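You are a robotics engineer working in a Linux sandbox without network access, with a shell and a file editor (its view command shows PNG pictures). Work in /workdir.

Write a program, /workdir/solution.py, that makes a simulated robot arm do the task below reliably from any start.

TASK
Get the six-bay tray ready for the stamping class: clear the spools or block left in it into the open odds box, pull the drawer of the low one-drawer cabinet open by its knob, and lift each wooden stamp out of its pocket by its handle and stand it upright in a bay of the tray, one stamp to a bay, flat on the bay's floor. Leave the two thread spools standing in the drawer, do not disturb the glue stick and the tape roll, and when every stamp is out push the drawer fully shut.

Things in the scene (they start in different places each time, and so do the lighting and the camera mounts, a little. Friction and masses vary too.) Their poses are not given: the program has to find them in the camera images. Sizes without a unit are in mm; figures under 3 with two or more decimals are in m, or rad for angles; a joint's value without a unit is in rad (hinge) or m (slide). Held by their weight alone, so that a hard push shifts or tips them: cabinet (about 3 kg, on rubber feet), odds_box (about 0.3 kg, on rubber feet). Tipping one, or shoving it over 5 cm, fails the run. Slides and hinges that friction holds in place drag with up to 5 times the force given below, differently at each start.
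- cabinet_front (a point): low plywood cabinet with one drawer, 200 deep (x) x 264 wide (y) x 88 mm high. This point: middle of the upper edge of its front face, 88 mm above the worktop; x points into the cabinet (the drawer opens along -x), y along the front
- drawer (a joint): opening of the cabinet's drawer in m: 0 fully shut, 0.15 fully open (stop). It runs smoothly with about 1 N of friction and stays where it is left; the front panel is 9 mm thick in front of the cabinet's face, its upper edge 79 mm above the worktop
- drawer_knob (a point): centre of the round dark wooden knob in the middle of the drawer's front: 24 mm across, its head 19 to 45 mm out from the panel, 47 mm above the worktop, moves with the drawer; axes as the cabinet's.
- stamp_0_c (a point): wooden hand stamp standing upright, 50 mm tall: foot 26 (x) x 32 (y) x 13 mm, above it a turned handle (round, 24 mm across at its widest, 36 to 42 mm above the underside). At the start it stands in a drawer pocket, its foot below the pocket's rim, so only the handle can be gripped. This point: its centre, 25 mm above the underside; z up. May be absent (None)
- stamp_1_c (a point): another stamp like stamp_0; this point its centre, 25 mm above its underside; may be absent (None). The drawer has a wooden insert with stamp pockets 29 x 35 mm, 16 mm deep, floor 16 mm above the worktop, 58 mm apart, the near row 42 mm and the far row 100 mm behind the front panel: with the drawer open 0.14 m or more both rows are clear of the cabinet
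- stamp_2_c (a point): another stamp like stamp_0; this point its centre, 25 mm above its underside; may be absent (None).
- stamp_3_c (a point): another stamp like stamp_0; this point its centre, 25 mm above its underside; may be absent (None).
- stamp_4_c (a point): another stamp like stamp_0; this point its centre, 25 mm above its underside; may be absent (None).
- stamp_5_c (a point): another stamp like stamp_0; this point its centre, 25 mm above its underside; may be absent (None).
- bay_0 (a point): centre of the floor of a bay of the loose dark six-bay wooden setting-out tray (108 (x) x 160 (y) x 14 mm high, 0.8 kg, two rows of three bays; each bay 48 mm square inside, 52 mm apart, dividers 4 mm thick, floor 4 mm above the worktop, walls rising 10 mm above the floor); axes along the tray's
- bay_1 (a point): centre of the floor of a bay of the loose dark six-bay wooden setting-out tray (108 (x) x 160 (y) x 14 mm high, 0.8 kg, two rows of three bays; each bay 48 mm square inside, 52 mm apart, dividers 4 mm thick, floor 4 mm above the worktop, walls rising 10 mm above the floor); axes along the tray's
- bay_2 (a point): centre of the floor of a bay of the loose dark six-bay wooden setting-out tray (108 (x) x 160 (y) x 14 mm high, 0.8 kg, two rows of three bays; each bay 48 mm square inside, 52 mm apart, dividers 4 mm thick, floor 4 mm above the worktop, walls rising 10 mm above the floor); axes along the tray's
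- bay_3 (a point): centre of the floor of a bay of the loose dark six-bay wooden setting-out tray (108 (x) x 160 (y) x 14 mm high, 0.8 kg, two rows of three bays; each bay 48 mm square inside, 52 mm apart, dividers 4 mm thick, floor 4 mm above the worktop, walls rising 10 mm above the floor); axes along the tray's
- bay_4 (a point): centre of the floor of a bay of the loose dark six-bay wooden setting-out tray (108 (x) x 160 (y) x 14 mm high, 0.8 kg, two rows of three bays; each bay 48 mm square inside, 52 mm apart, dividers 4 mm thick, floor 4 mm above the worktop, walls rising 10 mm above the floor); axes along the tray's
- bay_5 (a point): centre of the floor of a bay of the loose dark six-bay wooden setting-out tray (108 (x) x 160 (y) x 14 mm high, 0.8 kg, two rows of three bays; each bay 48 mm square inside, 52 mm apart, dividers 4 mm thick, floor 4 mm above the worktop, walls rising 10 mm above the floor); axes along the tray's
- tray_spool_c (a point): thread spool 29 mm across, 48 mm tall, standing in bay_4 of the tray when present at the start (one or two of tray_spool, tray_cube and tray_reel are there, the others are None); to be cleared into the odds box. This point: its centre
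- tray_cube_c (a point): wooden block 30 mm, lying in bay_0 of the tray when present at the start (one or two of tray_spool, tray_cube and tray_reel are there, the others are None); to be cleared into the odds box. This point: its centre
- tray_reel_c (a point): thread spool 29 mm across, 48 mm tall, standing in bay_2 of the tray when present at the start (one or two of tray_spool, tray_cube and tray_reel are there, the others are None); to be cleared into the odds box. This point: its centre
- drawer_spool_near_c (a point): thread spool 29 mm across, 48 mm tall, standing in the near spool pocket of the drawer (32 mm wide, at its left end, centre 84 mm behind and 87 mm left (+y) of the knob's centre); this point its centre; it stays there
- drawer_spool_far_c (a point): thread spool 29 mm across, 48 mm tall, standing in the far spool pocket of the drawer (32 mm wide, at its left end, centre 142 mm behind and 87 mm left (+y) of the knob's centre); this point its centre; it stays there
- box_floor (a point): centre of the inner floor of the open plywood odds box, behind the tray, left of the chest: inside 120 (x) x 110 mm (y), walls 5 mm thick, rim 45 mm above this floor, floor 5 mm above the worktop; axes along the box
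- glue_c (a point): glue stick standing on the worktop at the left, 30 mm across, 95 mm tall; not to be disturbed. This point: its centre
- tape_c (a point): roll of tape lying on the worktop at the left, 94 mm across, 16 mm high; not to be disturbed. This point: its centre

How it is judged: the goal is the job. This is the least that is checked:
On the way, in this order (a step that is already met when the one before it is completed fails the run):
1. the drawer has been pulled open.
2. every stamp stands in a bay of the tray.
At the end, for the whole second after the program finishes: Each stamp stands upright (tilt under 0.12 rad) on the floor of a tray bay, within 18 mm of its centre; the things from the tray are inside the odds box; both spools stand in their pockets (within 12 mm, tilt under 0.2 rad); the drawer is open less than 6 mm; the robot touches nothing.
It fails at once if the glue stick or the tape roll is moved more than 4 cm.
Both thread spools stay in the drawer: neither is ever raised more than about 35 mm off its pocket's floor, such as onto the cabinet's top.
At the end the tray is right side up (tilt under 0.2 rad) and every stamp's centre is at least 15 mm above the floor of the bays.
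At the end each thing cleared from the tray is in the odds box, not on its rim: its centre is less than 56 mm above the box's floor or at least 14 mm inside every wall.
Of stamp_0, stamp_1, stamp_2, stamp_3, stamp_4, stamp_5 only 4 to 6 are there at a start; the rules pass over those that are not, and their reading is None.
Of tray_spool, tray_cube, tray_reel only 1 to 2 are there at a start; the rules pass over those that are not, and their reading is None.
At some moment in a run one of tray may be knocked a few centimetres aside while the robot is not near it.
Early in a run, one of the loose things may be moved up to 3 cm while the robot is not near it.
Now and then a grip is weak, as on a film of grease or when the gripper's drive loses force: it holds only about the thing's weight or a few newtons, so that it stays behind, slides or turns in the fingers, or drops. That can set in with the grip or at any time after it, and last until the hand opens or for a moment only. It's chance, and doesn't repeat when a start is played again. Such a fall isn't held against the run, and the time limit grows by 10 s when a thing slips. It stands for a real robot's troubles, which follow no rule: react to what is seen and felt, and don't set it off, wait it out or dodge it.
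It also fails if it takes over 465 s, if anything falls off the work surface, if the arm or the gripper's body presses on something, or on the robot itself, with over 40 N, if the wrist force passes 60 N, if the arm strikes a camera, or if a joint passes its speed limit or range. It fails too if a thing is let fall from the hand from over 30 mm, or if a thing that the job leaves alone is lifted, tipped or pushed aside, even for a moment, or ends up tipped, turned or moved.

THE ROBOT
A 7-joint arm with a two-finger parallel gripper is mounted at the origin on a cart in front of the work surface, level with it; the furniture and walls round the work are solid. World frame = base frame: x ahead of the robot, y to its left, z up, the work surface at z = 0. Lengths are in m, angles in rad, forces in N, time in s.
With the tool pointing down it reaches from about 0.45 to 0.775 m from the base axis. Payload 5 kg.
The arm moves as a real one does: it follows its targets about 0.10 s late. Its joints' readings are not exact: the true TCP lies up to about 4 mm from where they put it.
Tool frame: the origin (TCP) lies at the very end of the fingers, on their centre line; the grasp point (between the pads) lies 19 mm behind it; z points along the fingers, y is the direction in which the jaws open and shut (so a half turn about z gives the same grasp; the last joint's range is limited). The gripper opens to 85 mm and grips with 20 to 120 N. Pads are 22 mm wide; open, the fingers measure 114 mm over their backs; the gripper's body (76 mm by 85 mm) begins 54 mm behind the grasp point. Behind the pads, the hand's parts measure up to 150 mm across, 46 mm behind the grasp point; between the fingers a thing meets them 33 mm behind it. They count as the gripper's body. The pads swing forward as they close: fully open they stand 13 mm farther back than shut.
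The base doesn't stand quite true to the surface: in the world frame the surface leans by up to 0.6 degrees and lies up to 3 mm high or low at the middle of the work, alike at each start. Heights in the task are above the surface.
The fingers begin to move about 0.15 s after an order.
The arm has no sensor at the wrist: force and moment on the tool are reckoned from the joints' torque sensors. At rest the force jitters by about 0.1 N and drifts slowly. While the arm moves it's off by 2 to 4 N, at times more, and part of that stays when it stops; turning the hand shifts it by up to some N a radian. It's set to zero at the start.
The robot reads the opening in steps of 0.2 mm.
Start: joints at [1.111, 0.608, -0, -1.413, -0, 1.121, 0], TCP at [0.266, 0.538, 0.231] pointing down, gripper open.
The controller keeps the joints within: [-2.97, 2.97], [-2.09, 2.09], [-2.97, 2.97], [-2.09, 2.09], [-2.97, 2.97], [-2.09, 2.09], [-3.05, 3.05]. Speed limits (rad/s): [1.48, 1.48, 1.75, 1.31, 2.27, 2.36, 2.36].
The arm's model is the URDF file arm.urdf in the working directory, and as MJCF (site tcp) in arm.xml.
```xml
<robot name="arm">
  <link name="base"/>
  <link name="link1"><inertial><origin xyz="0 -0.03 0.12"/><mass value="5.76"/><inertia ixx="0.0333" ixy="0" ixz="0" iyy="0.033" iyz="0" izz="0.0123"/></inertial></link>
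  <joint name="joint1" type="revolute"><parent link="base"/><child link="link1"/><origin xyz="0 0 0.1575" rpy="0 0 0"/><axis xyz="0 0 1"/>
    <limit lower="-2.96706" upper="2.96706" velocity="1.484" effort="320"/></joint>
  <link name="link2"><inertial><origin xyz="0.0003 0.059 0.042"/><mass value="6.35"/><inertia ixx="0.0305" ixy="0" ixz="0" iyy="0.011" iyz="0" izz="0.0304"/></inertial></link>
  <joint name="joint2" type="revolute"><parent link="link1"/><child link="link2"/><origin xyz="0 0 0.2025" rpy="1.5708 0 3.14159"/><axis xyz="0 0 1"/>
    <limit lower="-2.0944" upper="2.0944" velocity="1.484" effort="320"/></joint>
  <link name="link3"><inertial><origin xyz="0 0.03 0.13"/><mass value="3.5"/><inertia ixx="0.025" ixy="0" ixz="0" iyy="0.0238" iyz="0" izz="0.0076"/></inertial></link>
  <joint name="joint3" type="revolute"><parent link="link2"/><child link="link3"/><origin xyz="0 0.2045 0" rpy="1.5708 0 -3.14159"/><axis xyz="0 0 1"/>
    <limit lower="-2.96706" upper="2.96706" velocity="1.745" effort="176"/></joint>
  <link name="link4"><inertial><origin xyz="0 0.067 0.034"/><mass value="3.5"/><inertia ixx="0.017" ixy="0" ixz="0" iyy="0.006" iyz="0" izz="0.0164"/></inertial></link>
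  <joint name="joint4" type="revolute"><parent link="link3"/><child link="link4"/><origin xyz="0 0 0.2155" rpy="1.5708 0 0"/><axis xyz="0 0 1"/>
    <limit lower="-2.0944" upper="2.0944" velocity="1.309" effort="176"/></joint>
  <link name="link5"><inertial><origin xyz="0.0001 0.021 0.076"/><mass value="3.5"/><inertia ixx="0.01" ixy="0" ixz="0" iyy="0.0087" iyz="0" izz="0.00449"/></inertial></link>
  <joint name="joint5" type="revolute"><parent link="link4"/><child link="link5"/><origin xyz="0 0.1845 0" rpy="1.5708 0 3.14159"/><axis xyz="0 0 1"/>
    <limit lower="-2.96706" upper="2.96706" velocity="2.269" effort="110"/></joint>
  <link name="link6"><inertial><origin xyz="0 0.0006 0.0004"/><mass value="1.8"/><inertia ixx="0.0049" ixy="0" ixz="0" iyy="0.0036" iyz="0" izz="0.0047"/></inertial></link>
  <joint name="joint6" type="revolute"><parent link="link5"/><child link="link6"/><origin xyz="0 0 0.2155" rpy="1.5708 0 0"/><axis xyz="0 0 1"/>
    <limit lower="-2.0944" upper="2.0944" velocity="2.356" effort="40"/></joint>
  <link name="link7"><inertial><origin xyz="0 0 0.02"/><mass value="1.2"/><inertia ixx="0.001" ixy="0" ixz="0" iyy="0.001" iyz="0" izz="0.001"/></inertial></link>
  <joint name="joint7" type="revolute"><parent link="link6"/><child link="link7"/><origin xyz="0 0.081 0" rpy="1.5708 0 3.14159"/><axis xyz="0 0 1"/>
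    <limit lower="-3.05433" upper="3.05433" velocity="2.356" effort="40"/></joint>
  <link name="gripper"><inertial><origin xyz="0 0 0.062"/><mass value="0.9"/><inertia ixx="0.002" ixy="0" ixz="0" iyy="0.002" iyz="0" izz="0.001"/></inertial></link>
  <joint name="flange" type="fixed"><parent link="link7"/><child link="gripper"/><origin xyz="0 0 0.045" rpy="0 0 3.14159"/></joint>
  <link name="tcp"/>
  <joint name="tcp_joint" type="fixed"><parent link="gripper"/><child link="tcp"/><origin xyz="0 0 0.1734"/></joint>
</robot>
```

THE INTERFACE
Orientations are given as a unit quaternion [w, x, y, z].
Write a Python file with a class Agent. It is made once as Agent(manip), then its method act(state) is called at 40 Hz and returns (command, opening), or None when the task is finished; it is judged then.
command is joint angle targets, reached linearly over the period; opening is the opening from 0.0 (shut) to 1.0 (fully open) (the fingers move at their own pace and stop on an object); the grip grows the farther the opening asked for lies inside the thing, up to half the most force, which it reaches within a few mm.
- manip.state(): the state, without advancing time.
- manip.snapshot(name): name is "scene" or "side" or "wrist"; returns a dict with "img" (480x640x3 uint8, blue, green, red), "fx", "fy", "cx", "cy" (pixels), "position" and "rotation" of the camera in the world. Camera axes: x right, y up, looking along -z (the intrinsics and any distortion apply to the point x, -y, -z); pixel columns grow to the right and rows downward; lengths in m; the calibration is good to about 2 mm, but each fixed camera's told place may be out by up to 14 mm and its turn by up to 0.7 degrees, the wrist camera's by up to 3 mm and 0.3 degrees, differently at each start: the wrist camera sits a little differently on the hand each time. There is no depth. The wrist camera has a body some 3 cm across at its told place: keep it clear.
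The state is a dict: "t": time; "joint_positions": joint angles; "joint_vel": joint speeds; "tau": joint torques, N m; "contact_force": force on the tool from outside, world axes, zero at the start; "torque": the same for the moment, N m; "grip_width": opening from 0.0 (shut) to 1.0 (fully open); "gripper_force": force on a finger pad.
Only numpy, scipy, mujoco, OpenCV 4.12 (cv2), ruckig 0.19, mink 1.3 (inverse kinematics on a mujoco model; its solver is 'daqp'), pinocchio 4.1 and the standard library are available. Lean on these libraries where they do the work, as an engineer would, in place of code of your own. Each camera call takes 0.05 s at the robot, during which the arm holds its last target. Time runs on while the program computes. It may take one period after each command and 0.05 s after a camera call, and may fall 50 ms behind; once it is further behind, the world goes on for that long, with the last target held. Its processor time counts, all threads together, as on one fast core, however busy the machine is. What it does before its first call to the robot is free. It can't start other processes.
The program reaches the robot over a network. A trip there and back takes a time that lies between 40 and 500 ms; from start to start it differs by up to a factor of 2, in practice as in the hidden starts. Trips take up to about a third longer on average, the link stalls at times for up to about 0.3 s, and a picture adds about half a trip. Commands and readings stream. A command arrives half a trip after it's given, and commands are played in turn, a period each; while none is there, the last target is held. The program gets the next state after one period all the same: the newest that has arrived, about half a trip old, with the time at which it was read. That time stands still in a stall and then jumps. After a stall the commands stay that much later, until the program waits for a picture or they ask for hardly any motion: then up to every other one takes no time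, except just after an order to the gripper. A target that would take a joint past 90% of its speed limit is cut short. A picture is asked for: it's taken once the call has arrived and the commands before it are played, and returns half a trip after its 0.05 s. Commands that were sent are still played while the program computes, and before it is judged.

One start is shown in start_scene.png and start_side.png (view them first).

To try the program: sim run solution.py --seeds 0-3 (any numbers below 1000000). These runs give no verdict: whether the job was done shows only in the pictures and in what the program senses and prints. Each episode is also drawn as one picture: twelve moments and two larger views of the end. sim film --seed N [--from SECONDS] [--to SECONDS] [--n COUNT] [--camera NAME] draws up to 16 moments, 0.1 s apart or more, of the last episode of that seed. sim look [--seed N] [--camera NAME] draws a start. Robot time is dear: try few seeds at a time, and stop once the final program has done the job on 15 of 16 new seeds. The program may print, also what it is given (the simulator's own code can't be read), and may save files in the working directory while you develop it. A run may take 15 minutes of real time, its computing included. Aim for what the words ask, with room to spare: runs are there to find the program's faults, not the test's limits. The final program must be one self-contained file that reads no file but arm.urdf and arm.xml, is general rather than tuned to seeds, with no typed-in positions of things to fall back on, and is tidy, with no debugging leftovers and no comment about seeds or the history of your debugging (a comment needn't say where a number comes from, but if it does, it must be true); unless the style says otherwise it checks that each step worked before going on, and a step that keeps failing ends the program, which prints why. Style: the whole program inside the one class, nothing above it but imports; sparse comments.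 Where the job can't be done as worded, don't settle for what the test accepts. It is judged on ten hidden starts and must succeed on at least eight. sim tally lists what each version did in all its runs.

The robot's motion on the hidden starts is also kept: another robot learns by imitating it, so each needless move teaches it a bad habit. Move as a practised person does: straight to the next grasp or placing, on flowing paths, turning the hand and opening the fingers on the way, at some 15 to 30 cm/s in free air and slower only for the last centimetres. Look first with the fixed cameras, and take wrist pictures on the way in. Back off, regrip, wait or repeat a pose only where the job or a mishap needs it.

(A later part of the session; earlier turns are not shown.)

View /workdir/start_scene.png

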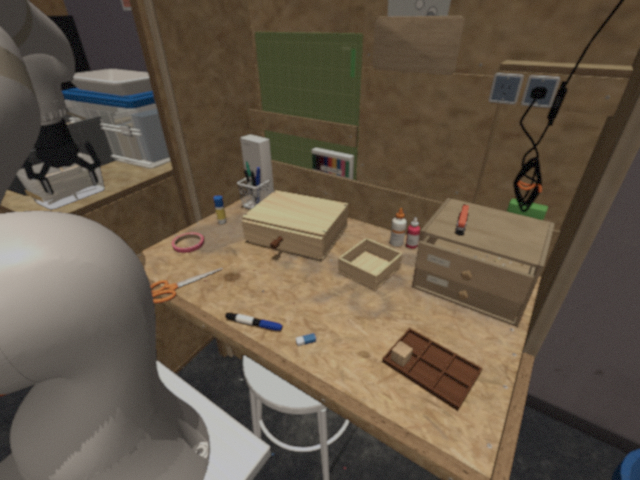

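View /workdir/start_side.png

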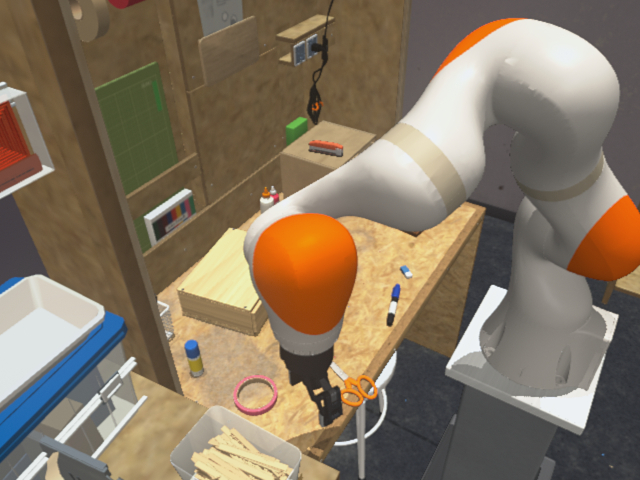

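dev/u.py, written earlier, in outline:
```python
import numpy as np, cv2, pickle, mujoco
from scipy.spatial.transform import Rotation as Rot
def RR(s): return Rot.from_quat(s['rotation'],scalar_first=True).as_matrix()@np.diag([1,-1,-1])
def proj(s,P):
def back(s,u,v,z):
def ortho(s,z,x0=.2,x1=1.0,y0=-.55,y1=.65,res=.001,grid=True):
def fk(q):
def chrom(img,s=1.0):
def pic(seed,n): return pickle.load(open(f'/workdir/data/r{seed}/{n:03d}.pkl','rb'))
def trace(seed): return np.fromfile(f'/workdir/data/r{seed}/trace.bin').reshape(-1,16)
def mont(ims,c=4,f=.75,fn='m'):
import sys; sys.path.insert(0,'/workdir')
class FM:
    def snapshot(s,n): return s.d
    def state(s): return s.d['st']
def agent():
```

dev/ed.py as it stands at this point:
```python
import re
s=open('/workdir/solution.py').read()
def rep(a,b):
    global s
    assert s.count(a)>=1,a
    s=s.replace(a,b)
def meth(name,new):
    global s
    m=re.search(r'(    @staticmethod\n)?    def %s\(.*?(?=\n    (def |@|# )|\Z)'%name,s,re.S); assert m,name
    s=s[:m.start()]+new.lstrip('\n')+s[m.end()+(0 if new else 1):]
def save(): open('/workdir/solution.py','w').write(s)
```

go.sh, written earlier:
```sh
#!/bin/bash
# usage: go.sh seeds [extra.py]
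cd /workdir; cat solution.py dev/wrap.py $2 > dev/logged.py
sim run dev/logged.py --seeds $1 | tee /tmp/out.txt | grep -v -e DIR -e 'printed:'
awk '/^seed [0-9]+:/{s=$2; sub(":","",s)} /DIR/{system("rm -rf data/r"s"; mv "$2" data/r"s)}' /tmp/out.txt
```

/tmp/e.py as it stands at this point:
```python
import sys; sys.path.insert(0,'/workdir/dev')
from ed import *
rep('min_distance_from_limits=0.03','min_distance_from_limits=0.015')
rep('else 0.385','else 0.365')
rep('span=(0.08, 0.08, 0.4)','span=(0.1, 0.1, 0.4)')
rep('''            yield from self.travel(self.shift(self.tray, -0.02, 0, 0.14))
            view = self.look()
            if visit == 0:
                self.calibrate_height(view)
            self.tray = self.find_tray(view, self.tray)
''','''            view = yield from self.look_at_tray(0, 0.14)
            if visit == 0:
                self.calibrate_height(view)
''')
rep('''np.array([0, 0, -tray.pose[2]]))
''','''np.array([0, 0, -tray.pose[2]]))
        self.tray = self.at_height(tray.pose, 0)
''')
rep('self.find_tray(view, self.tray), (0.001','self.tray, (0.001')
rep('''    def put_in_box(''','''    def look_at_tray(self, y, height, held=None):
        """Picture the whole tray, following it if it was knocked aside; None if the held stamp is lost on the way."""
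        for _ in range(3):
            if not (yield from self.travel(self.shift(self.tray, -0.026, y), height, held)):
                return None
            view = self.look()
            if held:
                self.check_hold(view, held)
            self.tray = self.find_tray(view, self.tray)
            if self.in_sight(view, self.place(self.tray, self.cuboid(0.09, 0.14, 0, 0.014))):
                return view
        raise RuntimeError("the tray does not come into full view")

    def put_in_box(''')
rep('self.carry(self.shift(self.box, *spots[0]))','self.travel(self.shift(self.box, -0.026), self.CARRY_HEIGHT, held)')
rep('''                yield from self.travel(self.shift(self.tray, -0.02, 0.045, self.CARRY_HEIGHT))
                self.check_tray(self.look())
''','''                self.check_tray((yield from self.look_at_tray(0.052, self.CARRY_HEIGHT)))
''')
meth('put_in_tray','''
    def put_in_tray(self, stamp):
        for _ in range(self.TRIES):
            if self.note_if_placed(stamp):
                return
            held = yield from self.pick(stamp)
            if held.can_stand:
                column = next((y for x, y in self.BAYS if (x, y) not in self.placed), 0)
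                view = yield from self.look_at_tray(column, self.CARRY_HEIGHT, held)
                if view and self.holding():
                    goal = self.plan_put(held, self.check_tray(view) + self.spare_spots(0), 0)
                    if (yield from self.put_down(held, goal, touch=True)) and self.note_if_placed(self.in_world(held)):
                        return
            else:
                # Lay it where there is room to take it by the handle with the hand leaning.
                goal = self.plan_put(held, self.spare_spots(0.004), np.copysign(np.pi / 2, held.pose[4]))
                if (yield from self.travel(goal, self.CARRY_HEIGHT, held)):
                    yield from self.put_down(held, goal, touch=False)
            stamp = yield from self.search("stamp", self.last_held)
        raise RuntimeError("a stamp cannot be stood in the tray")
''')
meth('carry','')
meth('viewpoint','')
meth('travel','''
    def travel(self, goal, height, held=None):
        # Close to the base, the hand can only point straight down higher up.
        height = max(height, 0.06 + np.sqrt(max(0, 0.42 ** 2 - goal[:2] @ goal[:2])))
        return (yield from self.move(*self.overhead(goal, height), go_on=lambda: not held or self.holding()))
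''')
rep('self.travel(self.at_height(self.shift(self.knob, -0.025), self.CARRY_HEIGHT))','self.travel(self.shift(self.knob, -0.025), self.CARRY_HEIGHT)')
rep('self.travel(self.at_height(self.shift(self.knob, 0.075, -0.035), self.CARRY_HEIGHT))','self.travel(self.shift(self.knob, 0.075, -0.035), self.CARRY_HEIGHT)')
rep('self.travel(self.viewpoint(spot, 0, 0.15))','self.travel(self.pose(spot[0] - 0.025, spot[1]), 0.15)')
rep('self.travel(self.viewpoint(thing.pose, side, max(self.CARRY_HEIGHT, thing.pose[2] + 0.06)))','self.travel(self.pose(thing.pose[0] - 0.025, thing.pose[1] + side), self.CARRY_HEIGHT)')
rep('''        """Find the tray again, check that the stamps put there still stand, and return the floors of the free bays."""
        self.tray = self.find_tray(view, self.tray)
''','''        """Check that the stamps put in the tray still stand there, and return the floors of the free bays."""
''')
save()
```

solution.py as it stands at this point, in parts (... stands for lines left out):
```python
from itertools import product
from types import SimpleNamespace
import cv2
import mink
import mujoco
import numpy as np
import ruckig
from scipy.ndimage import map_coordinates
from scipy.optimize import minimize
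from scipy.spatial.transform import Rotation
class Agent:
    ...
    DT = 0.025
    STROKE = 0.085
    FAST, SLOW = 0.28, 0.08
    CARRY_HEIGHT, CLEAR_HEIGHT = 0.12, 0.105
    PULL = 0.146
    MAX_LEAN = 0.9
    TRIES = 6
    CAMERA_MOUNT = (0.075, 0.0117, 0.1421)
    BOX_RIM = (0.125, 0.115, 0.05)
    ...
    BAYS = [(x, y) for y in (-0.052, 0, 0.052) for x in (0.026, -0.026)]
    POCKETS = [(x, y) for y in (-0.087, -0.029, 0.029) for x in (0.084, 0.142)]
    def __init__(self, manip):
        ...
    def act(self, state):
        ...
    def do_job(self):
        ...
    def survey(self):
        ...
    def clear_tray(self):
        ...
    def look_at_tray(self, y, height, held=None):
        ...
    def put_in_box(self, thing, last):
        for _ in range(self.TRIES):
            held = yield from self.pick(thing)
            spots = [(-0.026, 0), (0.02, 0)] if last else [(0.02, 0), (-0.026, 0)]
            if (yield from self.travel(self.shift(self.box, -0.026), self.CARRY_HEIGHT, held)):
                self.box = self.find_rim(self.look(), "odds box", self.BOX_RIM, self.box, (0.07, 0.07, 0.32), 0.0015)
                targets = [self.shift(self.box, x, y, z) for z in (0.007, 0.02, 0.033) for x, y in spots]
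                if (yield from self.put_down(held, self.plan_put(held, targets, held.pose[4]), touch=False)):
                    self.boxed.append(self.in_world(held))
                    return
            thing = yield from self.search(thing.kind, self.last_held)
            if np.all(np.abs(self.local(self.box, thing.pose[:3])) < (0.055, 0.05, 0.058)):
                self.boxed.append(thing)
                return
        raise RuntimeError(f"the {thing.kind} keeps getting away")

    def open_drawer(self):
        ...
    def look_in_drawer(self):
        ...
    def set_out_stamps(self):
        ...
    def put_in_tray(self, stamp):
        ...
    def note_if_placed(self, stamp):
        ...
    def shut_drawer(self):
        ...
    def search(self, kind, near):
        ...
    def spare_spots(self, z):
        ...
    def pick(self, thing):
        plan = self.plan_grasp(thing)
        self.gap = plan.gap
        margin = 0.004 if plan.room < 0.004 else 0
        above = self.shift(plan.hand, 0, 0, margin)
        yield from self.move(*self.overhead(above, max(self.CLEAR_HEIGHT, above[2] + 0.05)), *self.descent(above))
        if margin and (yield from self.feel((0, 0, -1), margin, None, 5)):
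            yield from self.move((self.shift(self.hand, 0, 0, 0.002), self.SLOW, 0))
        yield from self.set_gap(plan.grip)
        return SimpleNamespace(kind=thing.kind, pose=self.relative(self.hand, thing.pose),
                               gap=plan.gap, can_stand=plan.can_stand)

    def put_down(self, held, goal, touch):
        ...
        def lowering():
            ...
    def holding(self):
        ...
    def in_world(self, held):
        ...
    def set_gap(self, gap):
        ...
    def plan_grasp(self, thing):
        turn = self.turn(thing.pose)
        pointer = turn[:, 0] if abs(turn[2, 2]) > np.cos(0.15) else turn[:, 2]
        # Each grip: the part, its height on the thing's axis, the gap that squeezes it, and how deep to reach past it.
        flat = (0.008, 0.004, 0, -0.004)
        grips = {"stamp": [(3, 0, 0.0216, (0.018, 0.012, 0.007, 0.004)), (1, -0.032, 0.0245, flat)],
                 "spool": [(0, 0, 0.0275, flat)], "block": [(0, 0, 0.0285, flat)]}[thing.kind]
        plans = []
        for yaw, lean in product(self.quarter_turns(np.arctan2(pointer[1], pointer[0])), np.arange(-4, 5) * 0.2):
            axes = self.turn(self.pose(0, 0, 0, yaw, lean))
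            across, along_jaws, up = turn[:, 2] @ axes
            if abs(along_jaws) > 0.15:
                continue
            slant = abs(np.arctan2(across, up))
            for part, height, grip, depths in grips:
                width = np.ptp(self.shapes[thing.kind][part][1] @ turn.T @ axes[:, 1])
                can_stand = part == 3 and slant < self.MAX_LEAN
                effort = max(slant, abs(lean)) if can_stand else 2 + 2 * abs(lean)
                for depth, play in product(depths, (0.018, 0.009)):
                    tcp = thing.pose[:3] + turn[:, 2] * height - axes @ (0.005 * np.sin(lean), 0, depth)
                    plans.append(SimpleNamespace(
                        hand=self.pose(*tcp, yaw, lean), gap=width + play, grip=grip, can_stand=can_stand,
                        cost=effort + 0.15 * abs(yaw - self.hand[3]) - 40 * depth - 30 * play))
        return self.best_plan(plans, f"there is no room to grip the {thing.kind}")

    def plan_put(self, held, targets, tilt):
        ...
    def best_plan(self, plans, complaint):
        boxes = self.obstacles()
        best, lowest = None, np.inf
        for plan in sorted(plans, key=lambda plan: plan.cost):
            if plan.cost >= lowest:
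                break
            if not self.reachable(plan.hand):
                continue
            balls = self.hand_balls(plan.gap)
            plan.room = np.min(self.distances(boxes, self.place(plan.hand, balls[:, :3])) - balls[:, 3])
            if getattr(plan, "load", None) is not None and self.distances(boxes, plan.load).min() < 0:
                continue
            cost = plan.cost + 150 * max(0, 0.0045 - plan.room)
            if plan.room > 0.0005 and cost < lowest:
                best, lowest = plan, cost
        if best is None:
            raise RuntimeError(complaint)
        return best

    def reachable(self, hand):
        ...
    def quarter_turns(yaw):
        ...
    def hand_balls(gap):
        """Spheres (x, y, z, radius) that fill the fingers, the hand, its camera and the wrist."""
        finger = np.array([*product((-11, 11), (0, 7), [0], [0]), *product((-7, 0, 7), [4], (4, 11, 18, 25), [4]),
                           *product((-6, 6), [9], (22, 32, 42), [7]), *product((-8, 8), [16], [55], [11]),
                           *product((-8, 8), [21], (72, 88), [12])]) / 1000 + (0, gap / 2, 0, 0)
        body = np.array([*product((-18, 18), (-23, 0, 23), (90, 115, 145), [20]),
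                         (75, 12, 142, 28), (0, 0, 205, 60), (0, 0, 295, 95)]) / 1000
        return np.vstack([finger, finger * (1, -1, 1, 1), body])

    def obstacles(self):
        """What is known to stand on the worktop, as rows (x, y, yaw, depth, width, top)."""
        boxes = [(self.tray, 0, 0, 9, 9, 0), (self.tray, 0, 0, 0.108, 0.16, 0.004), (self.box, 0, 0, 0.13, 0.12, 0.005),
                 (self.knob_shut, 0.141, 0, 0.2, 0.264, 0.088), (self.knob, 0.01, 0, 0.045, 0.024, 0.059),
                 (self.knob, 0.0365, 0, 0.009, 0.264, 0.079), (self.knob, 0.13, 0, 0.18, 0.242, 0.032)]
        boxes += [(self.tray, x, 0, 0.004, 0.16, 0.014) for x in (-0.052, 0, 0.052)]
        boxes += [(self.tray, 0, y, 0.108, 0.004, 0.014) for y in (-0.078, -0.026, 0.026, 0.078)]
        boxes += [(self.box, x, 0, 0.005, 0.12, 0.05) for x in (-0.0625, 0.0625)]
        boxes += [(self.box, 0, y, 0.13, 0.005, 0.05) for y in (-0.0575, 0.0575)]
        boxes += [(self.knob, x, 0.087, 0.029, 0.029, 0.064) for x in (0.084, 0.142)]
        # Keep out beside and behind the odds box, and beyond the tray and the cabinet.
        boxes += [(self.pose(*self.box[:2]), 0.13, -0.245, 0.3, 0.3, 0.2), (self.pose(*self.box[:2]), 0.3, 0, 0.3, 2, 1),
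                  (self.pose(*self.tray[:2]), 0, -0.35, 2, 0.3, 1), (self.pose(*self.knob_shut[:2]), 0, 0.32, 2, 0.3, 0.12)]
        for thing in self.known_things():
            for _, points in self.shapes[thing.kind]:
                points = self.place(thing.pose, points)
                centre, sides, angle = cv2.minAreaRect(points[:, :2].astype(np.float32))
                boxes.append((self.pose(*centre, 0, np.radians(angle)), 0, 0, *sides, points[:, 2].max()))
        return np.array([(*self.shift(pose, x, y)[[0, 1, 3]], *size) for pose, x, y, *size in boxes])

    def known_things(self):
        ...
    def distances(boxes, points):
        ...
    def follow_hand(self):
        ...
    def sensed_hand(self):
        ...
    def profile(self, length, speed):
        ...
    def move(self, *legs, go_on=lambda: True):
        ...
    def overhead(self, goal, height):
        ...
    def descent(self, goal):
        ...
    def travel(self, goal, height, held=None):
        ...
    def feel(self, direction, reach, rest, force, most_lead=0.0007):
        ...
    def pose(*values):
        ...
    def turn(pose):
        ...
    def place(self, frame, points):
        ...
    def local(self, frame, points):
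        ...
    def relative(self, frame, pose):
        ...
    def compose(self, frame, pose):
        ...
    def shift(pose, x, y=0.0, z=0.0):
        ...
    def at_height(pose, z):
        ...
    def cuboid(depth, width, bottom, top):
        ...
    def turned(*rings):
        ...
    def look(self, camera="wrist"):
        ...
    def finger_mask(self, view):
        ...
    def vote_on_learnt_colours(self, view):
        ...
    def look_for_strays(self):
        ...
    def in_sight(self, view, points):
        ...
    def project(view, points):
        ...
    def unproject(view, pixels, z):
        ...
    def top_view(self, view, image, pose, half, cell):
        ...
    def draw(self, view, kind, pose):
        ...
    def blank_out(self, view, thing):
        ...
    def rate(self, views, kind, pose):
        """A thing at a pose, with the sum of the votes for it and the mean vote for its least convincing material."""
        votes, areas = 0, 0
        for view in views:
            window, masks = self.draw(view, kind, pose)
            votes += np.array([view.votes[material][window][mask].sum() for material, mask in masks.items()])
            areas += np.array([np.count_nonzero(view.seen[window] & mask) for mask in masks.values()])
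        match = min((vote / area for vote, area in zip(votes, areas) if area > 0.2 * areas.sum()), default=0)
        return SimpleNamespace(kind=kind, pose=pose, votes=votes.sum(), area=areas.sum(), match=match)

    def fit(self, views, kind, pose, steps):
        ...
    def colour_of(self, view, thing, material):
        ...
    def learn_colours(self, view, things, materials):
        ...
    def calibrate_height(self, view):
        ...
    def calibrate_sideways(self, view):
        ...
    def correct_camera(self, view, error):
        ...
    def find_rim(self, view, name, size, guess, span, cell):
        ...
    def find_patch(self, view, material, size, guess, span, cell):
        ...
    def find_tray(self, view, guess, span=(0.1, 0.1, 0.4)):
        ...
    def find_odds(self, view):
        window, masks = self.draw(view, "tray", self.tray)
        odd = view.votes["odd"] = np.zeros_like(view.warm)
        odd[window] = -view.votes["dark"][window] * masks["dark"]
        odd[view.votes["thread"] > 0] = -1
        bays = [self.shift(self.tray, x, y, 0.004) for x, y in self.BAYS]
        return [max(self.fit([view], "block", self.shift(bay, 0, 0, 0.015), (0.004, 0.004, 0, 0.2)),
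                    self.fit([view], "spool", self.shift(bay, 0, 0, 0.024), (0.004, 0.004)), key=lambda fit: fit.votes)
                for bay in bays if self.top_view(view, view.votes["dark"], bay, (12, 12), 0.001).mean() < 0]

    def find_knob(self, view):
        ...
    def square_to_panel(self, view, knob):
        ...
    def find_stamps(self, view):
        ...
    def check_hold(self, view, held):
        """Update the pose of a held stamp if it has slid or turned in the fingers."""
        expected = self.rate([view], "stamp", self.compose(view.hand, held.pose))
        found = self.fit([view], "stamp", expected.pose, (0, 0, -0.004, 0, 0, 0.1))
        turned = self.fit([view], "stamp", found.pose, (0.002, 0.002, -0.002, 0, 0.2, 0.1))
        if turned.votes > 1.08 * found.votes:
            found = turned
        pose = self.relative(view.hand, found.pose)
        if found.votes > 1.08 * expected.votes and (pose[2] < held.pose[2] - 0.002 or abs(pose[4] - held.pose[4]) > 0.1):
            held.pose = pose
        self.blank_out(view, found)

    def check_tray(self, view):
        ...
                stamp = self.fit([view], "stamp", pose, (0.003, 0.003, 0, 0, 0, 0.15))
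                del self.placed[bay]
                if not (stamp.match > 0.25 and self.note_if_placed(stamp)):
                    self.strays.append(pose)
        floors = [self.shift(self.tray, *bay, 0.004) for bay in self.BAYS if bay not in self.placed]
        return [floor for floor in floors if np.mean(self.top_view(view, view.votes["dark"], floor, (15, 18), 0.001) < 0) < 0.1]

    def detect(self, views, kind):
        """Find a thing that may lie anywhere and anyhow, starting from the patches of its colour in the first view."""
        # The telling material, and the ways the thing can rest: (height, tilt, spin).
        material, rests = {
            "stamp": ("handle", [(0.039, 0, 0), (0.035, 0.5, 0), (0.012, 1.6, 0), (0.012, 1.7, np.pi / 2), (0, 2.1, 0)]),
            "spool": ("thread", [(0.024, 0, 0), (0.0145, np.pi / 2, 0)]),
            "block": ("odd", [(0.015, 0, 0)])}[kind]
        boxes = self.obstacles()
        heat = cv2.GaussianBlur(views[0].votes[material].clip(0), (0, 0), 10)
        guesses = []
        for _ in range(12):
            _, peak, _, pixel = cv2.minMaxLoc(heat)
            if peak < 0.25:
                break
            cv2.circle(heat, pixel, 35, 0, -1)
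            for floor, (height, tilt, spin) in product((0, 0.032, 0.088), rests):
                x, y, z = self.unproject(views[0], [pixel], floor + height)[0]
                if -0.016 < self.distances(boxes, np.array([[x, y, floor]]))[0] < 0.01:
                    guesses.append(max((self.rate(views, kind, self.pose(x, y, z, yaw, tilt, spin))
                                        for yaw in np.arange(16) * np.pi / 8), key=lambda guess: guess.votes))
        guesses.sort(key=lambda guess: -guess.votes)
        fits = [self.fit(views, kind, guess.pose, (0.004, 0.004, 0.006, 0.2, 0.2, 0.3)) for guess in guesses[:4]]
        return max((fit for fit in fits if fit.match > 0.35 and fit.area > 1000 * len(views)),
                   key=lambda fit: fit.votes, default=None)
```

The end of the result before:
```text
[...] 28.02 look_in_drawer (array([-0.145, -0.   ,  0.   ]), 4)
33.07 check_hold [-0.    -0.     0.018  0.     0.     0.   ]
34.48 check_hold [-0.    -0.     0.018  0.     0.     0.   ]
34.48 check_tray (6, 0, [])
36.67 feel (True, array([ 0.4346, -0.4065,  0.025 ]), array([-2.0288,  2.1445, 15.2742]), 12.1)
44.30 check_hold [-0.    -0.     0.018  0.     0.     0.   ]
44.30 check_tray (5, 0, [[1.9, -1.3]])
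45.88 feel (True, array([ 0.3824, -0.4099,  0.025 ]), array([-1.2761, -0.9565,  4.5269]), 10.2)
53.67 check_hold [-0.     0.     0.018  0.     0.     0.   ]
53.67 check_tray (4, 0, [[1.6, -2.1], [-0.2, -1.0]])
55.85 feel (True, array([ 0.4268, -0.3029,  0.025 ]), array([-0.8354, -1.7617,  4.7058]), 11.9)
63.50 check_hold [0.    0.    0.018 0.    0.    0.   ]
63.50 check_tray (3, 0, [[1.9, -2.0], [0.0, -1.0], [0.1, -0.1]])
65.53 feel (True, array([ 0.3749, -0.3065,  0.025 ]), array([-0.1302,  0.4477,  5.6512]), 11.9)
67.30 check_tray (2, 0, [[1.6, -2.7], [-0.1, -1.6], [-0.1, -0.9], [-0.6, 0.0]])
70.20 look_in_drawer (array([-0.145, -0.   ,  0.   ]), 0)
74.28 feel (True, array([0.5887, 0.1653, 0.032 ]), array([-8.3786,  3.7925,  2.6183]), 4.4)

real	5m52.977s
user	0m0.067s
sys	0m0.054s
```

```bash
cd /workdir; cat > dev/det.py <<'E'
import sys,time,glob; sys.path.insert(0,'dev')
from u import *
ims=[]
def ov(A,v,d,t):
    im=d['img'].copy()
    vo=np.zeros_like(im)
    for c,m in enumerate(('foot','handle','sole') if kind=='stamp' else ('odd','thread')): vo[...,c]=(v.votes[m].clip(0)*255)
    c=(320,200)
    if t is not None:
        w,ms=A.draw(v,t.kind,t.pose)
        for m in ms.values(): e=cv2.morphologyEx(m.astype(np.uint8),cv2.MORPH_GRADIENT,np.ones((2,2),np.uint8))>0; im[w][e]=(255,0,0)
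        c=A.project(v,t.pose[:3])
        return [cv2.resize(cv2.getRectSubPix(i,(200,150),tuple(map(float,c))),(400,300)) for i in (im,vo)]
    return [cv2.resize(i,(400,300)) for i in (im,vo)]
for a in sys.argv[1:]:
    s,n,*k=a.split(':'); s=int(s); n=int(n); kind=k[0] if k else 'stamp'
    A=agent(); vs=[]
    for d in (pic(s,n),pic(s,n+1)):
        load(A,d); vs.append((A.look_for_strays(),d))
    t0=time.process_time(); t1=A.detect([vs[0][0]],kind); t=A.detect([vs[1][0],vs[0][0]],kind)
    print(a,t1 and (t1.pose,round(t1.match,2)),t and (t.pose,round(t.match,2),int(t.votes)),'%.1fs'%(time.process_time()-t0))
    ims+=ov(A,*vs[0],t or t1)+ov(A,*vs[1],t)
mont(ims,4,1 if len(ims)<=24 else .7)
E
grep pic data/r14/log.txt | sed -n 10,22p; python dev/det.py 14:11 14:14
```

View /workdir/pics/m.png

```text
60.17 pic 9 wrist look_at_tray
66.91 pic 10 wrist look_for_strays
68.64 pic 11 wrist look_for_strays
73.88 pic 12 wrist look_at_tray
81.60 pic 13 wrist look_for_strays
83.42 pic 14 wrist look_for_strays
88.59 pic 15 wrist look_at_tray
95.85 pic 16 wrist look_for_strays
97.63 pic 17 wrist look_for_strays
102.83 pic 18 wrist look_at_tray
110.17 pic 19 wrist look_for_strays
111.97 pic 20 wrist look_for_strays
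116.71 pic 21 wrist look_at_tray
14:11 (array([ 0.4884, -0.1124,  0.0236,  2.9683,  0.3854,  1.7736]), np.float64(0.73)) (array([ 0.4059, -0.3501,  0.096 ,  3.2419,  0.5334, -1.0847]), np.float64(0.79), 5666) 1.6s
14:14 (array([ 0.4915, -0.118 ,  0.0399,  3.1052,  0.3965,  0.0453]), np.float64(0.65)) (array([ 0.3916, -0.3539,  0.074 ,  3.4117,  0.8086,  1.0284]), np.float64(0.86), 4817) 1.6s
```

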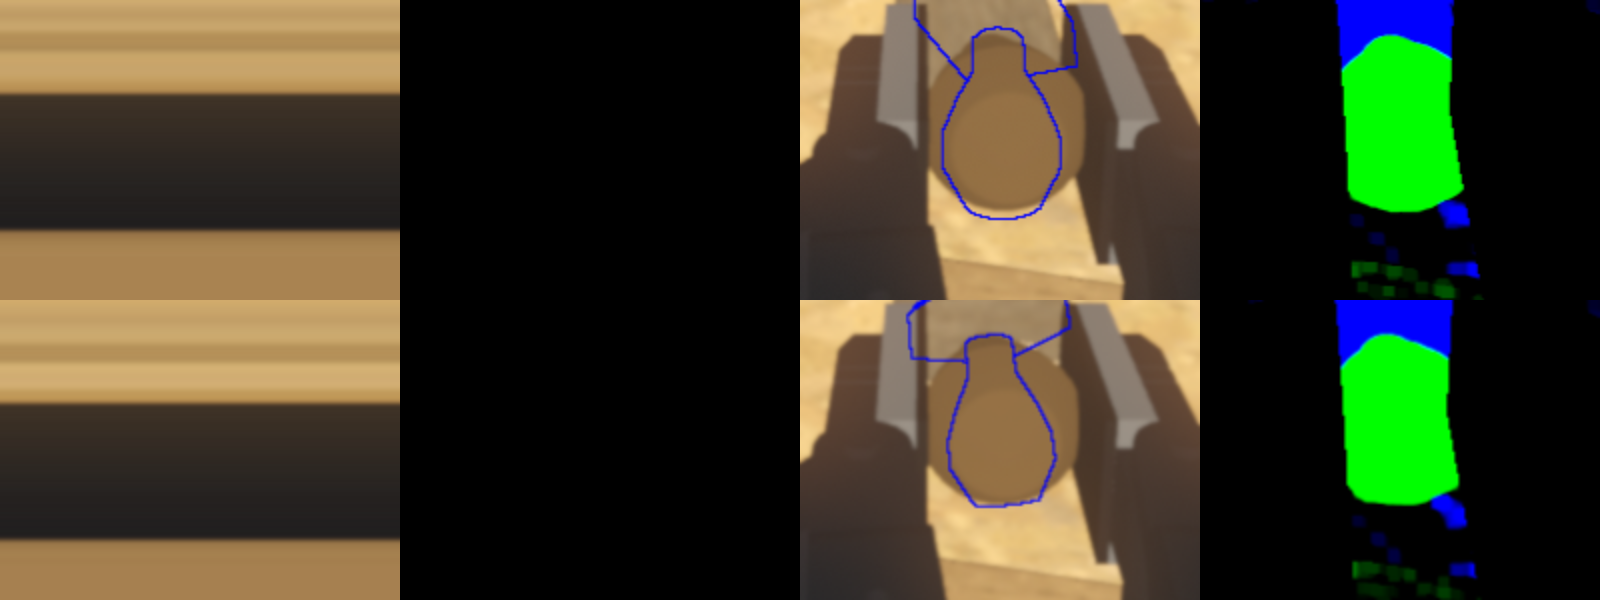

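```bash
cd /workdir; python dev/det.py 14:10 14:13
```

View /workdir/pics/m.png

```text
14:10 (array([ 0.4908, -0.1157,  0.0359,  2.9742,  0.4747,  0.3863]), np.float64(0.63)) (array([ 0.4911, -0.1147,  0.0359,  2.826 ,  0.4781,  2.5678]), np.float64(0.59), 6020) 1.7s
14:13 (array([ 0.4917, -0.1186,  0.0435,  0.0712, -0.3881,  0.0031]), np.float64(0.61)) (array([ 0.4913, -0.1183,  0.0401,  3.1469,  0.4154,  0.0609]), np.float64(0.62), 6760) 1.6s
```

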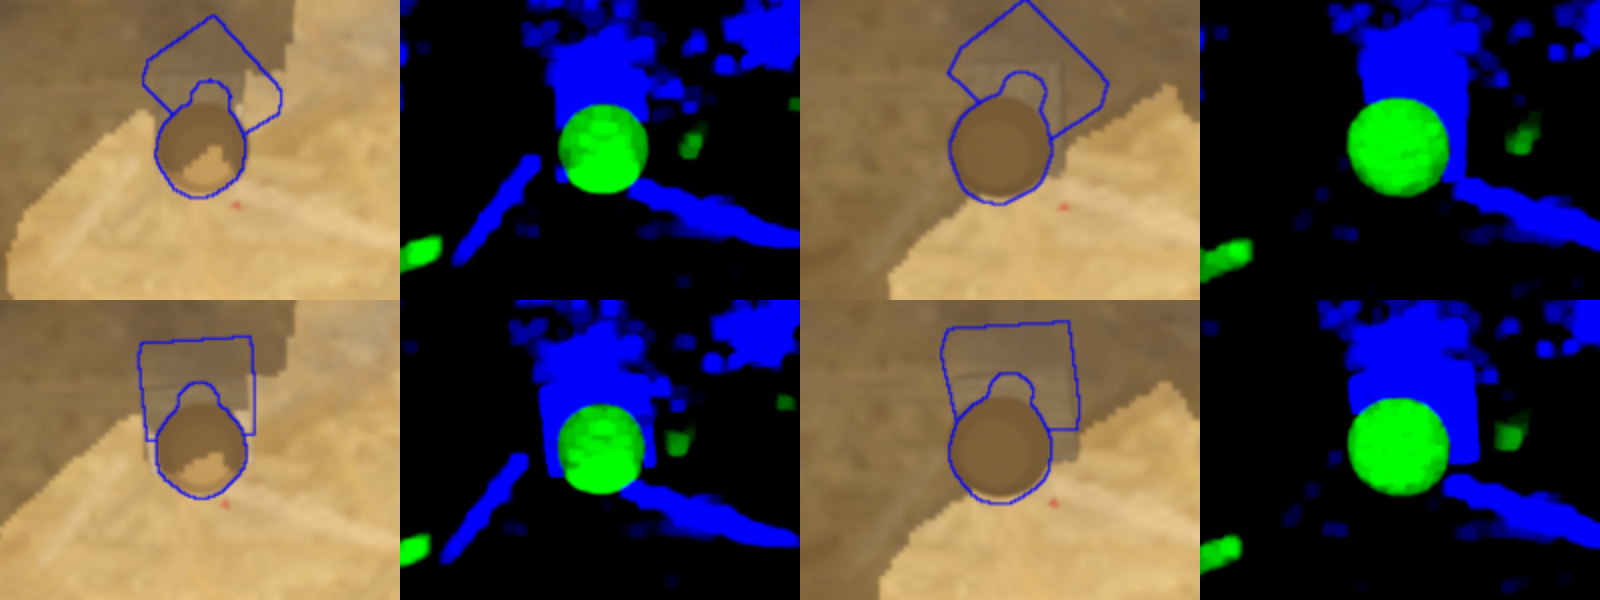

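```bash
cd /workdir; cat > /tmp/e.py <<'E'
import sys; sys.path.insert(0,'/workdir/dev')
from ed import *
meth('detect','''
    def detect(self, views, kind):
        """Find a thing that may lie anywhere and anyhow, starting from the patches of its colour in the first view."""
        # The telling material, then the ways (height, tilt, spin) to rest on the flat and on uneven ground.
        material, flat, propped = {
            "stamp": ("handle", [(0.039, 0, 0), (0.012, 1.6, 0), (0.012, 1.71, np.pi / 2)], [(0.04, 0.5, 0), (0, 2.1, 0)]),
            "spool": ("thread", [(0.024, 0, 0), (0.0145, np.pi / 2, 0)], []),
            "block": ("odd", [(0.015, 0, 0)], [])}[kind]
        boxes = self.obstacles()
        heat = cv2.GaussianBlur(views[0].votes[material].clip(0), (0, 0), 10)
        guesses = []
        for _ in range(12):
            _, peak, _, pixel = cv2.minMaxLoc(heat)
            if peak < 0.25:
                break
            cv2.circle(heat, pixel, 35, 0, -1)
            for floor, rest in product((0, 0.032, 0.088), flat + propped):
                x, y, z = self.unproject(views[0], [pixel], floor + rest[0])[0]
                uneven = self.distances(boxes[1:], np.array([[x, y, 0]]))[0] < 0.035
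                if (uneven or rest in flat) and -0.016 < self.distances(boxes, np.array([[x, y, floor]]))[0] < 0.01:
                    poses = [self.pose(x, y, z, yaw, *rest[1:]) for yaw in np.arange(16) * np.pi / 8]
                    guesses.append((self.likeliest(self.rate(views, kind, pose) for pose in poses), uneven))
        fits = []
        for guess, uneven in sorted(guesses, key=lambda guess: -guess[0].votes)[:5]:
            fit = self.fit(views, kind, guess.pose, (0.004, 0.004, 0.005 * uneven, 0.2))
            tipped = self.fit(views, kind, fit.pose, (0.002, 0.002, 0.003, 0.15, 0.2, 0.3)) if uneven else fit
            fits.append(tipped if tipped.votes > 1.05 * fit.votes else fit)
        return self.likeliest(fit for fit in fits if fit.match > 0.4 and fit.area > 1000 * len(views))

    @staticmethod
    def likeliest(things):
        return max(things, key=lambda thing: thing.votes, default=None)
''')
rep('''[max(self.fit([view], "block", self.shift(bay, 0, 0, 0.015), (0.004, 0.004, 0, 0.2)),
                    self.fit([view], "spool", self.shift(bay, 0, 0, 0.024), (0.004, 0.004)), key=lambda fit: fit.votes)''',
'''[self.likeliest([self.fit([view], "block", self.shift(bay, 0, 0, 0.015), (0.004, 0.004, 0, 0.2)),
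                                self.fit([view], "spool", self.shift(bay, 0, 0, 0.024), (0.004, 0.004))])''')
rep('''        return SimpleNamespace(kind=kind, pose=pose, votes=votes.sum(),''','''        # The worktop has patches in the colour of a stamp's foot.
        weights = [0.35 if material == "foot" else 1 for material in masks]
        return SimpleNamespace(kind=kind, pose=pose, votes=votes @ weights,''')
rep('            held.pose = pose\n','            held.pose = self.pose(pose[0], 0, min(pose[2], held.pose[2]), *pose[3:])\n')
rep('gap=plan.gap, can_stand=plan.can_stand','gap=min(plan.gap, plan.width + 0.012), can_stand=plan.can_stand')
rep('gap=width + play, grip=grip, can_stand=can_stand,\n                        cost=','width=width, gap=width + play, grip=grip,\n                        can_stand=can_stand, cost=')
rep('[9], (22, 32, 42)','[8], (22, 32, 42)')
rep('''                points = self.place(thing.pose, points)
                centre, sides, angle = cv2.minAreaRect(points[:, :2].astype(np.float32))
                boxes.append((self.pose(*centre, 0, np.radians(angle)), 0, 0, *sides, points[:, 2].max()))
''','''                points = self.place(thing.pose * (0, 0, 1, 0, 1, 1), points)
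                boxes.append((thing.pose, *(points.min(0) + points.max(0))[:2] / 2, *np.ptp(points, axis=0)[:2], points[:, 2].max()))
''')
rep('''                    goal = self.plan_put(held, self.check_tray(view) + self.spare_spots(0), 0)
''','''                    goal = self.plan_put(held, 0, self.check_tray(view), self.spare_spots(0))
''')
rep('self.plan_put(held, self.spare_spots(0.004), np.copysign(np.pi / 2, held.pose[4]))','self.plan_put(held, np.copysign(np.pi / 2, held.pose[4]), self.spare_spots(0.004))')
rep('''[self.shift(self.box, x, y, z) for z in (0.007, 0.02, 0.033) for x, y in spots]''','''[[self.shift(self.box, x, y, z) for x, y in spots] for z in (0.007, 0.02, 0.033)]''')
rep('self.plan_put(held, targets, held.pose[4])','self.plan_put(held, held.pose[4], *targets)')
meth('plan_put','''
    def plan_put(self, held, tilt, *choices):
        """The hand pose that rests the held thing at a tilt on one of the spots; later lists of spots are makeshifts."""
        lean = np.clip(tilt - held.pose[4], -self.MAX_LEAN, self.MAX_LEAN)
        points = self.place(held.pose, np.vstack([points for _, points in self.shapes[held.kind]]))
        plans = []
        for makeshift, spots in enumerate(choices):
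            for rank, spot in enumerate(spots):
                wanted = spot[3] + (np.pi if tilt < 0 and held.kind == "stamp" else 0)
                for yaw in self.quarter_turns(spot[3] - (held.pose[5] if held.can_stand else 0)):
                    hand = self.pose(0, 0, 0, yaw, lean)
                    hand[:2] = spot[:2] - self.place(hand, held.pose[:3])[:2]
                    hand[2] = spot[2] - self.place(hand, points)[:, 2].min()
                    plans.append(SimpleNamespace(hand=hand, gap=held.gap, load=self.place(hand, points),
                                                 cost=3 * makeshift + 0.1 * rank + 0.3 * abs(yaw - wanted)))
        return self.best_plan(plans, f"there is no room to put the {held.kind} down").hand
''')
rep('getattr(plan, "load", None) is not None and self.distances(boxes, plan.load).min() < 0','hasattr(plan, "load") and self.distances(boxes, plan.load).min() < -0.0005')
save()
E
python /tmp/e.py; python dev/det.py 14:10 14:13 14:16
cat > dev/sab.py <<'E'
_rng=np.random.default_rng()
_pick=Agent.pick
def _pk2(s,thing):
    held=yield from _pick(s,thing)
    if not getattr(s,'_rec',False) and (thing.kind in KINDS) and getattr(s,'_ns',0)<NMAX:
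        s._ns=getattr(s,'_ns',0)+1
        s._cd=int(_rng.uniform(*WHEN[thing.kind=='stamp'])*40); s._p('SABOTAGE in',s._cd/40)
    s._rec=False
    return held
Agent.pick=_pk2
_se=Agent.search
def _se2(s,*a):
    r=yield from _se(s,*a); s._rec=True; return r
Agent.search=_se2
def SABOTAGE(s,r):
    s._cd=getattr(s,'_cd',-100)-1
    return (r[0],r[1]+.07) if -12<s._cd<0 else r
E
(cat dev/sab.py; echo "KINDS=('stamp','spool','block'); NMAX=5; WHEN=[(.3,2.),(.3,2.7)]") > /tmp/sab1.py
cat > dev/sum.sh <<'E'
for s in "$@"; do echo == $s; grep -e feel -e LOST -e SAB -e check_ -e search -e plan_ -e strays data/r$s/log.txt | sed 's/np.float64//g;s/np.float32//g;s/namespace//;s/array//;s/  */ /g' | sed -E 's/(\.[0-9]{4})[0-9]+/\1/g' | cut -c1-190; done
E
time dev/go.sh 14,18,19 /tmp/sab1.py; bash dev/sum.sh 14 18 19
```

```text
14:10 (array([ 0.4919, -0.1155,  0.039 ,  1.5466,  0.    ,  0.    ]), np.float64(0.86)) (array([ 0.4922, -0.1153,  0.039 ,  1.5636,  0.    ,  0.    ]), np.float64(0.85), 3941) 1.0s
14:13 (array([ 0.4914, -0.1186,  0.039 ,  0.1084,  0.    ,  0.    ]), np.float64(0.84)) (array([ 0.4915, -0.1184,  0.039 ,  0.1412,  0.    ,  0.    ]), np.float64(0.85), 4023) 1.1s
14:16 (array([ 0.4905, -0.1165,  0.039 ,  1.7046,  0.    ,  0.    ]), np.float64(0.87)) (array([ 0.4908, -0.1164,  0.039 ,  1.6907,  0.    ,  0.    ]), np.float64(0.85), 3936) 1.1s
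seed 14: ran (97.07 s, 5.6 s of it while the program computed)
  peaks (forces smoothed over 0.04 s; joint_speed as a share of its limit): {'wrist_N': 9.48, 'joint_speed': 0.54}
    Giving up: a stamp cannot be stood in the tray
seed 18: stopped at 10.09 s: the force at the wrist passed 60 N (10.09 s, 0.27 s of it while the program computed)
  peaks (forces smoothed over 0.04 s; joint_speed as a share of its limit): {'wrist_N': 63.7, 'joint_speed': 0.42}
seed 19: ran (93.37 s, 6.67 s of it while the program computed)
  peaks (forces smoothed over 0.04 s; joint_speed as a share of its limit): {'wrist_N': 23.33, 'joint_speed': 0.54}
    Giving up: a stamp cannot be stood in the tray
seed 14 drawn, picture: /workdir/pics/film_36_14.png
seed 18 drawn, picture: /workdir/pics/film_36_18.png
seed 19 drawn, picture: /workdir/pics/film_36_19.png
3 run
== 14
5.04 plan_grasp (hand=([ 0.4757, -0.2975, 0.02 , 0.1575, 0. , 0. ]), width=(0.0289), gap=(0.0469), grip=0.0275, can_stand=False, cost=(1.1444), room=(0.0060))
6.81 SABOTAGE in 0.95
8.75 travel ('LOST', 0.0, 27.4)
9.82 pic 2 wrist look_for_strays
11.70 pic 3 wrist look_for_strays
12.40 search (kind='spool', pose=([ 0.5458, -0.232 , 0.0145, 1.6458, 1.5708, 0. ]), votes=(6865.2011), area=np.int64(9238), match=(0.6943))
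12.40 plan_grasp (hand=([ 0.5458, -0.232 , 0.0065, -1.4958, 0. , 0. ]), width=(0.0289), gap=(0.047), grip=0.0275, can_stand=False, cost=(1.3643), room=(0.0065))
18.40 plan_put [ 0.6215 -0.0841 0.0135 -0.16 0. 0. ]
27.64 plan_grasp (hand=([0.5642, 0.0707, 0.037 , 0.146 , 0. , 0. ]), width=(0.0240), gap=(0.042), grip=0.0216, can_stand=np.True_, cost=(-1.2599), room=(0.0050))
29.30 SABOTAGE in 1.95
32.69 check_hold [-0.0166 0. 0.0105 0. 1.9391 0.2698]
33.66 pic 8 wrist look_for_strays
35.61 pic 9 wrist look_for_strays
37.77 pic 10 wrist look_for_strays
39.71 pic 11 wrist look_for_strays
40.48 search (kind='stamp', pose=([ 0.4494, -0.3985, 0.018 , 4.8827, 1.71 , 1.5708]), votes=(4919.2281), area=np.int64(7965), match=(0.6314))
40.48 plan_grasp (hand=([ 0.444 , -0.3673, 0.0184, -1.4005, 0. , 0. ]), width=(0.0259), gap=(0.044), grip=0.0245, can_stand=False, cost=(1.5100), room=(0.0044))
43.77 plan_put [ 0.4927 -0.0902 0.016 -1.5708 -0.1392 0. ]
49.44 pic 12 wrist look_for_strays
51.30 pic 13 wrist look_for_strays
52.01 search (kind='stamp', pose=([ 0.494 , -0.1216, 0.012 , 4.71 , 1.71 , 1.5708]), votes=(4327.6753), area=np.int64(7626), match=(0.8443))
52.01 plan_grasp (hand=([ 0.4941, -0.0899, 0.0084, 1.5684, 0. , 0. ]), width=(0.0260), gap=(0.0440), grip=0.0245, can_stand=False, cost=(1.3752), room=(0.0084))
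55.19 plan_put [ 0.4927 -0.0908 0.0121 1.5708 0.1392 0. ]
60.31 pic 14 wrist look_for_strays
62.12 pic 15 wrist look_for_strays
62.83 search (kind='stamp', pose=([ 0.492 , -0.1236, 0.012 , 4.6942, 1.71 , 1.5708]), votes=(4276.5469), area=np.int64(7649), match=(0.8512))
62.83 plan_grasp (hand=([ 0.4925, -0.0919, 0.0084, 1.5526, 0. , 0. ]), width=(0.0260), gap=(0.0440), grip=0.0245, can_stand=False, cost=(1.3728), room=(0.0084))
65.96 plan_put [ 0.4927 -0.0908 0.0121 1.5708 0.1392 0. ]
71.08 pic 16 wrist look_for_strays
72.83 pic 17 wrist look_for_strays
73.53 search (kind='stamp', pose=([ 0.4922, -0.1234, 0.012 , 4.7134, 1.71 , 1.5708]), votes=(4275.6120), area=np.int64(7691), match=(0.8412))
73.53 plan_grasp (hand=([ 0.4922, -0.0917, 0.0084, -1.5698, 0. , 0. ]), width=(0.0260), gap=(0.044), grip=0.0245, can_stand=False, cost=(1.3754), room=(0.0084))
76.61 plan_put [ 0.4927 -0.0908 0.0121 -1.5708 -0.1392 0. ]
81.82 pic 18 wrist look_for_strays
83.67 pic 19 wrist look_for_strays
84.42 search (kind='stamp', pose=([ 0.4918, -0.1232, 0.012 , 4.713 , 1.71 , 1.5708]), votes=(4243.6669), area=np.int64(7667), match=(0.8332))
84.42 plan_grasp (hand=([ 0.4918, -0.0916, 0.0084, -1.5702, 0. , 0. ]), width=(0.0260), gap=(0.0440), grip=0.0245, can_stand=False, cost=(1.3755), room=(0.0084))
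87.57 plan_put [ 0.4927 -0.0908 0.0121 -1.5708 -0.1392 0. ]
92.71 pic 20 wrist look_for_strays
94.45 pic 21 wrist look_for_strays
95.22 search (kind='stamp', pose=([ 0.4924, -0.1236, 0.012 , 4.7314, 1.71 , 1.5708]), votes=(4296.0819), area=np.int64(7644), match=(0.8411))
== 18
4.90 plan_grasp (hand=([ 0.4916, -0.298 , 0.02 , 0.0395, 0. , 0. ]), width=(0.0289), gap=(0.047), grip=0.0275, can_stand=False, cost=(1.1407), room=(0.006))
6.65 SABOTAGE in 1.75
8.93 plan_put [ 0.6225 -0.1118 0.023 0.08 0. 0. ]
== 19
4.67 plan_grasp (hand=([ 0.4636, -0.2809, 0.02 , 0.0097, 0. , 0. ]), width=(0.0289), gap=(0.047), grip=0.0275, can_stand=False, cost=(1.1418), room=(0.0060))
6.42 SABOTAGE in 1.775
8.73 plan_put [ 0.6062 -0.0697 0.023 -0.04 0. 0. ]
9.69 put_down LOST
10.74 pic 3 wrist look_for_strays
12.27 pic 4 wrist look_for_strays
12.79 search (kind='spool', pose=([ 0.6776, -0.0834, 0.0162, 2.7373, 1.726 , -0.7126]), votes=(7560.5493), area=np.int64(10255), match=(0.7498))
20.42 plan_grasp (hand=([ 0.5159, 0.1622, 0.037 , -0.056 , 0. , 0. ]), width=(0.0239), gap=(0.0419), grip=0.0216, can_stand=np.True_, cost=(-1.2599), room=(0.0050))
25.24 check_hold [-0. 0. 0.018 0. 0. -0. ]
26.41 check_hold [-0. 0. 0.018 0. 0. -0. ]
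26.41 check_tray (6, 0, [])
26.41 plan_put [ 0.4614 -0.3018 0.025 0.011 0. 0. ]
27.90 feel (True, ([ 0.4614, -0.3018, 0.025 ]), array([0.7935, 1.4162, 3.8748]), 11.7)
28.07 plan_grasp (hand=([ 0.575 , 0.1584, 0.037 , -0.056 , 0. , 0. ]), width=(0.0239), gap=(0.0419), grip=0.0216, can_stand=np.True_, cost=(-1.2499), room=(0.0050))
31.59 SABOTAGE in 2.675
34.57 check_hold [ 0. -0. 0.018 0. 0. -0. ]
34.57 check_tray (5, 0, [[0.9, 0.1]])
34.57 plan_put [ 0.4604 -0.2506 0.025 0.0116 0. 0. ]
35.71 put_down LOST
36.76 pic 10 wrist look_for_strays
38.23 pic 11 wrist look_for_strays
38.64 search (kind='stamp', pose=([ 0.4505, -0.2494, 0.0151, 4.7174, 1.6974, 1.5061]), votes=(5000.2877), area=np.int64(7382), match=(0.8586))
38.64 plan_grasp (hand=([ 0.4505, -0.2494, 0.0081, -1.5658, 0. , 0. ]), width=(0.0239), gap=(0.0419), grip=0.0216, can_stand=np.False_, cost=(1.4148), room=(0.0028))
44.30 feel (False, ([ 0.4505, -0.2494, 0.0081]), array([-2.0983, -1.6553, 0.5681]), 0.0)
44.67 plan_put [ 0.4786 -0.0263 0.0139 -1.5708 -0.1266 0. ]
50.31 pic 12 wrist look_for_strays
51.73 pic 13 wrist look_for_strays
52.33 search (kind='stamp', pose=([ 0.4812, -0.0251, 0.012 , 4.5841, 1.71 , 1.5708]), votes=(4750.0457), area=np.int64(7601), match=(0.8921))
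52.33 plan_grasp (hand=([0.4852, 0.0063, 0.0084, 1.4425, 0. , 0. ]), width=(0.0260), gap=(0.0440), grip=0.0245, can_stand=False, cost=(1.3563), room=(0.0084))
55.47 plan_put [0.4786 0.0055 0.0121 1.5708 0.1392 0. ]
60.58 pic 14 wrist look_for_strays
62.24 pic 15 wrist look_for_strays
62.68 search (kind='stamp', pose=([ 0.4806, -0.0275, 0.012 , 4.7126, 1.71 , 1.5708]), votes=(4835.7129), area=np.int64(7723), match=(0.8770))
62.68 plan_grasp (hand=([ 0.4806, 0.0042, 0.0084, -1.5705, 0. , 0. ]), width=(0.0260), gap=(0.044), grip=0.0245, can_stand=False, cost=(1.3755), room=(0.0084))
65.95 plan_put [ 0.4786 0.0055 0.0121 -1.5708 -0.1392 0. ]
66.90 travel ('LOST', 0.0, 24.4)
68.62 pic 16 wrist look_for_strays
70.19 pic 17 wrist look_for_strays
70.60 search (kind='stamp', pose=([ 0.4824, -0.0251, 0.012 , 4.7052, 1.71 , 1.5708]), votes=(4751.4869), area=np.int64(7644), match=(0.8739))
70.60 plan_grasp (hand=([0.4826, 0.0066, 0.0084, 1.5636, 0. , 0. ]), width=(0.0260), gap=(0.044), grip=0.0245, can_stand=False, cost=(1.3745), room=(0.0084))
73.84 plan_put [0.4786 0.0055 0.0121 1.5708 0.1392 0. ]
78.95 pic 18 wrist look_for_strays
80.68 pic 19 wrist look_for_strays
81.14 search (kind='stamp', pose=([ 0.4784, -0.0272, 0.012 , 4.6639, 1.71 , 1.5708]), votes=(4852.3492), area=np.int64(7698), match=(0.8779))
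81.14 plan_grasp (hand=([0.48 , 0.0044, 0.0084, 1.5223, 0. , 0. ]), width=(0.0260), gap=(0.044), grip=0.0245, can_stand=False, cost=(1.3683), room=(0.0084))
84.28 plan_put [0.4786 0.0055 0.0121 1.5708 0.1392 0. ]
89.44 pic 20 wrist look_for_strays
91.06 pic 21 wrist look_for_strays
91.59 search (kind='stamp', pose=([ 0.4781, -0.0273, 0.012 , 4.7071, 1.71 , 1.5708]), votes=(4849.4148), area=np.int64(7698), match=(0.8764))

real	5m34.740s
user	0m0.082s
sys	0m0.022s
```

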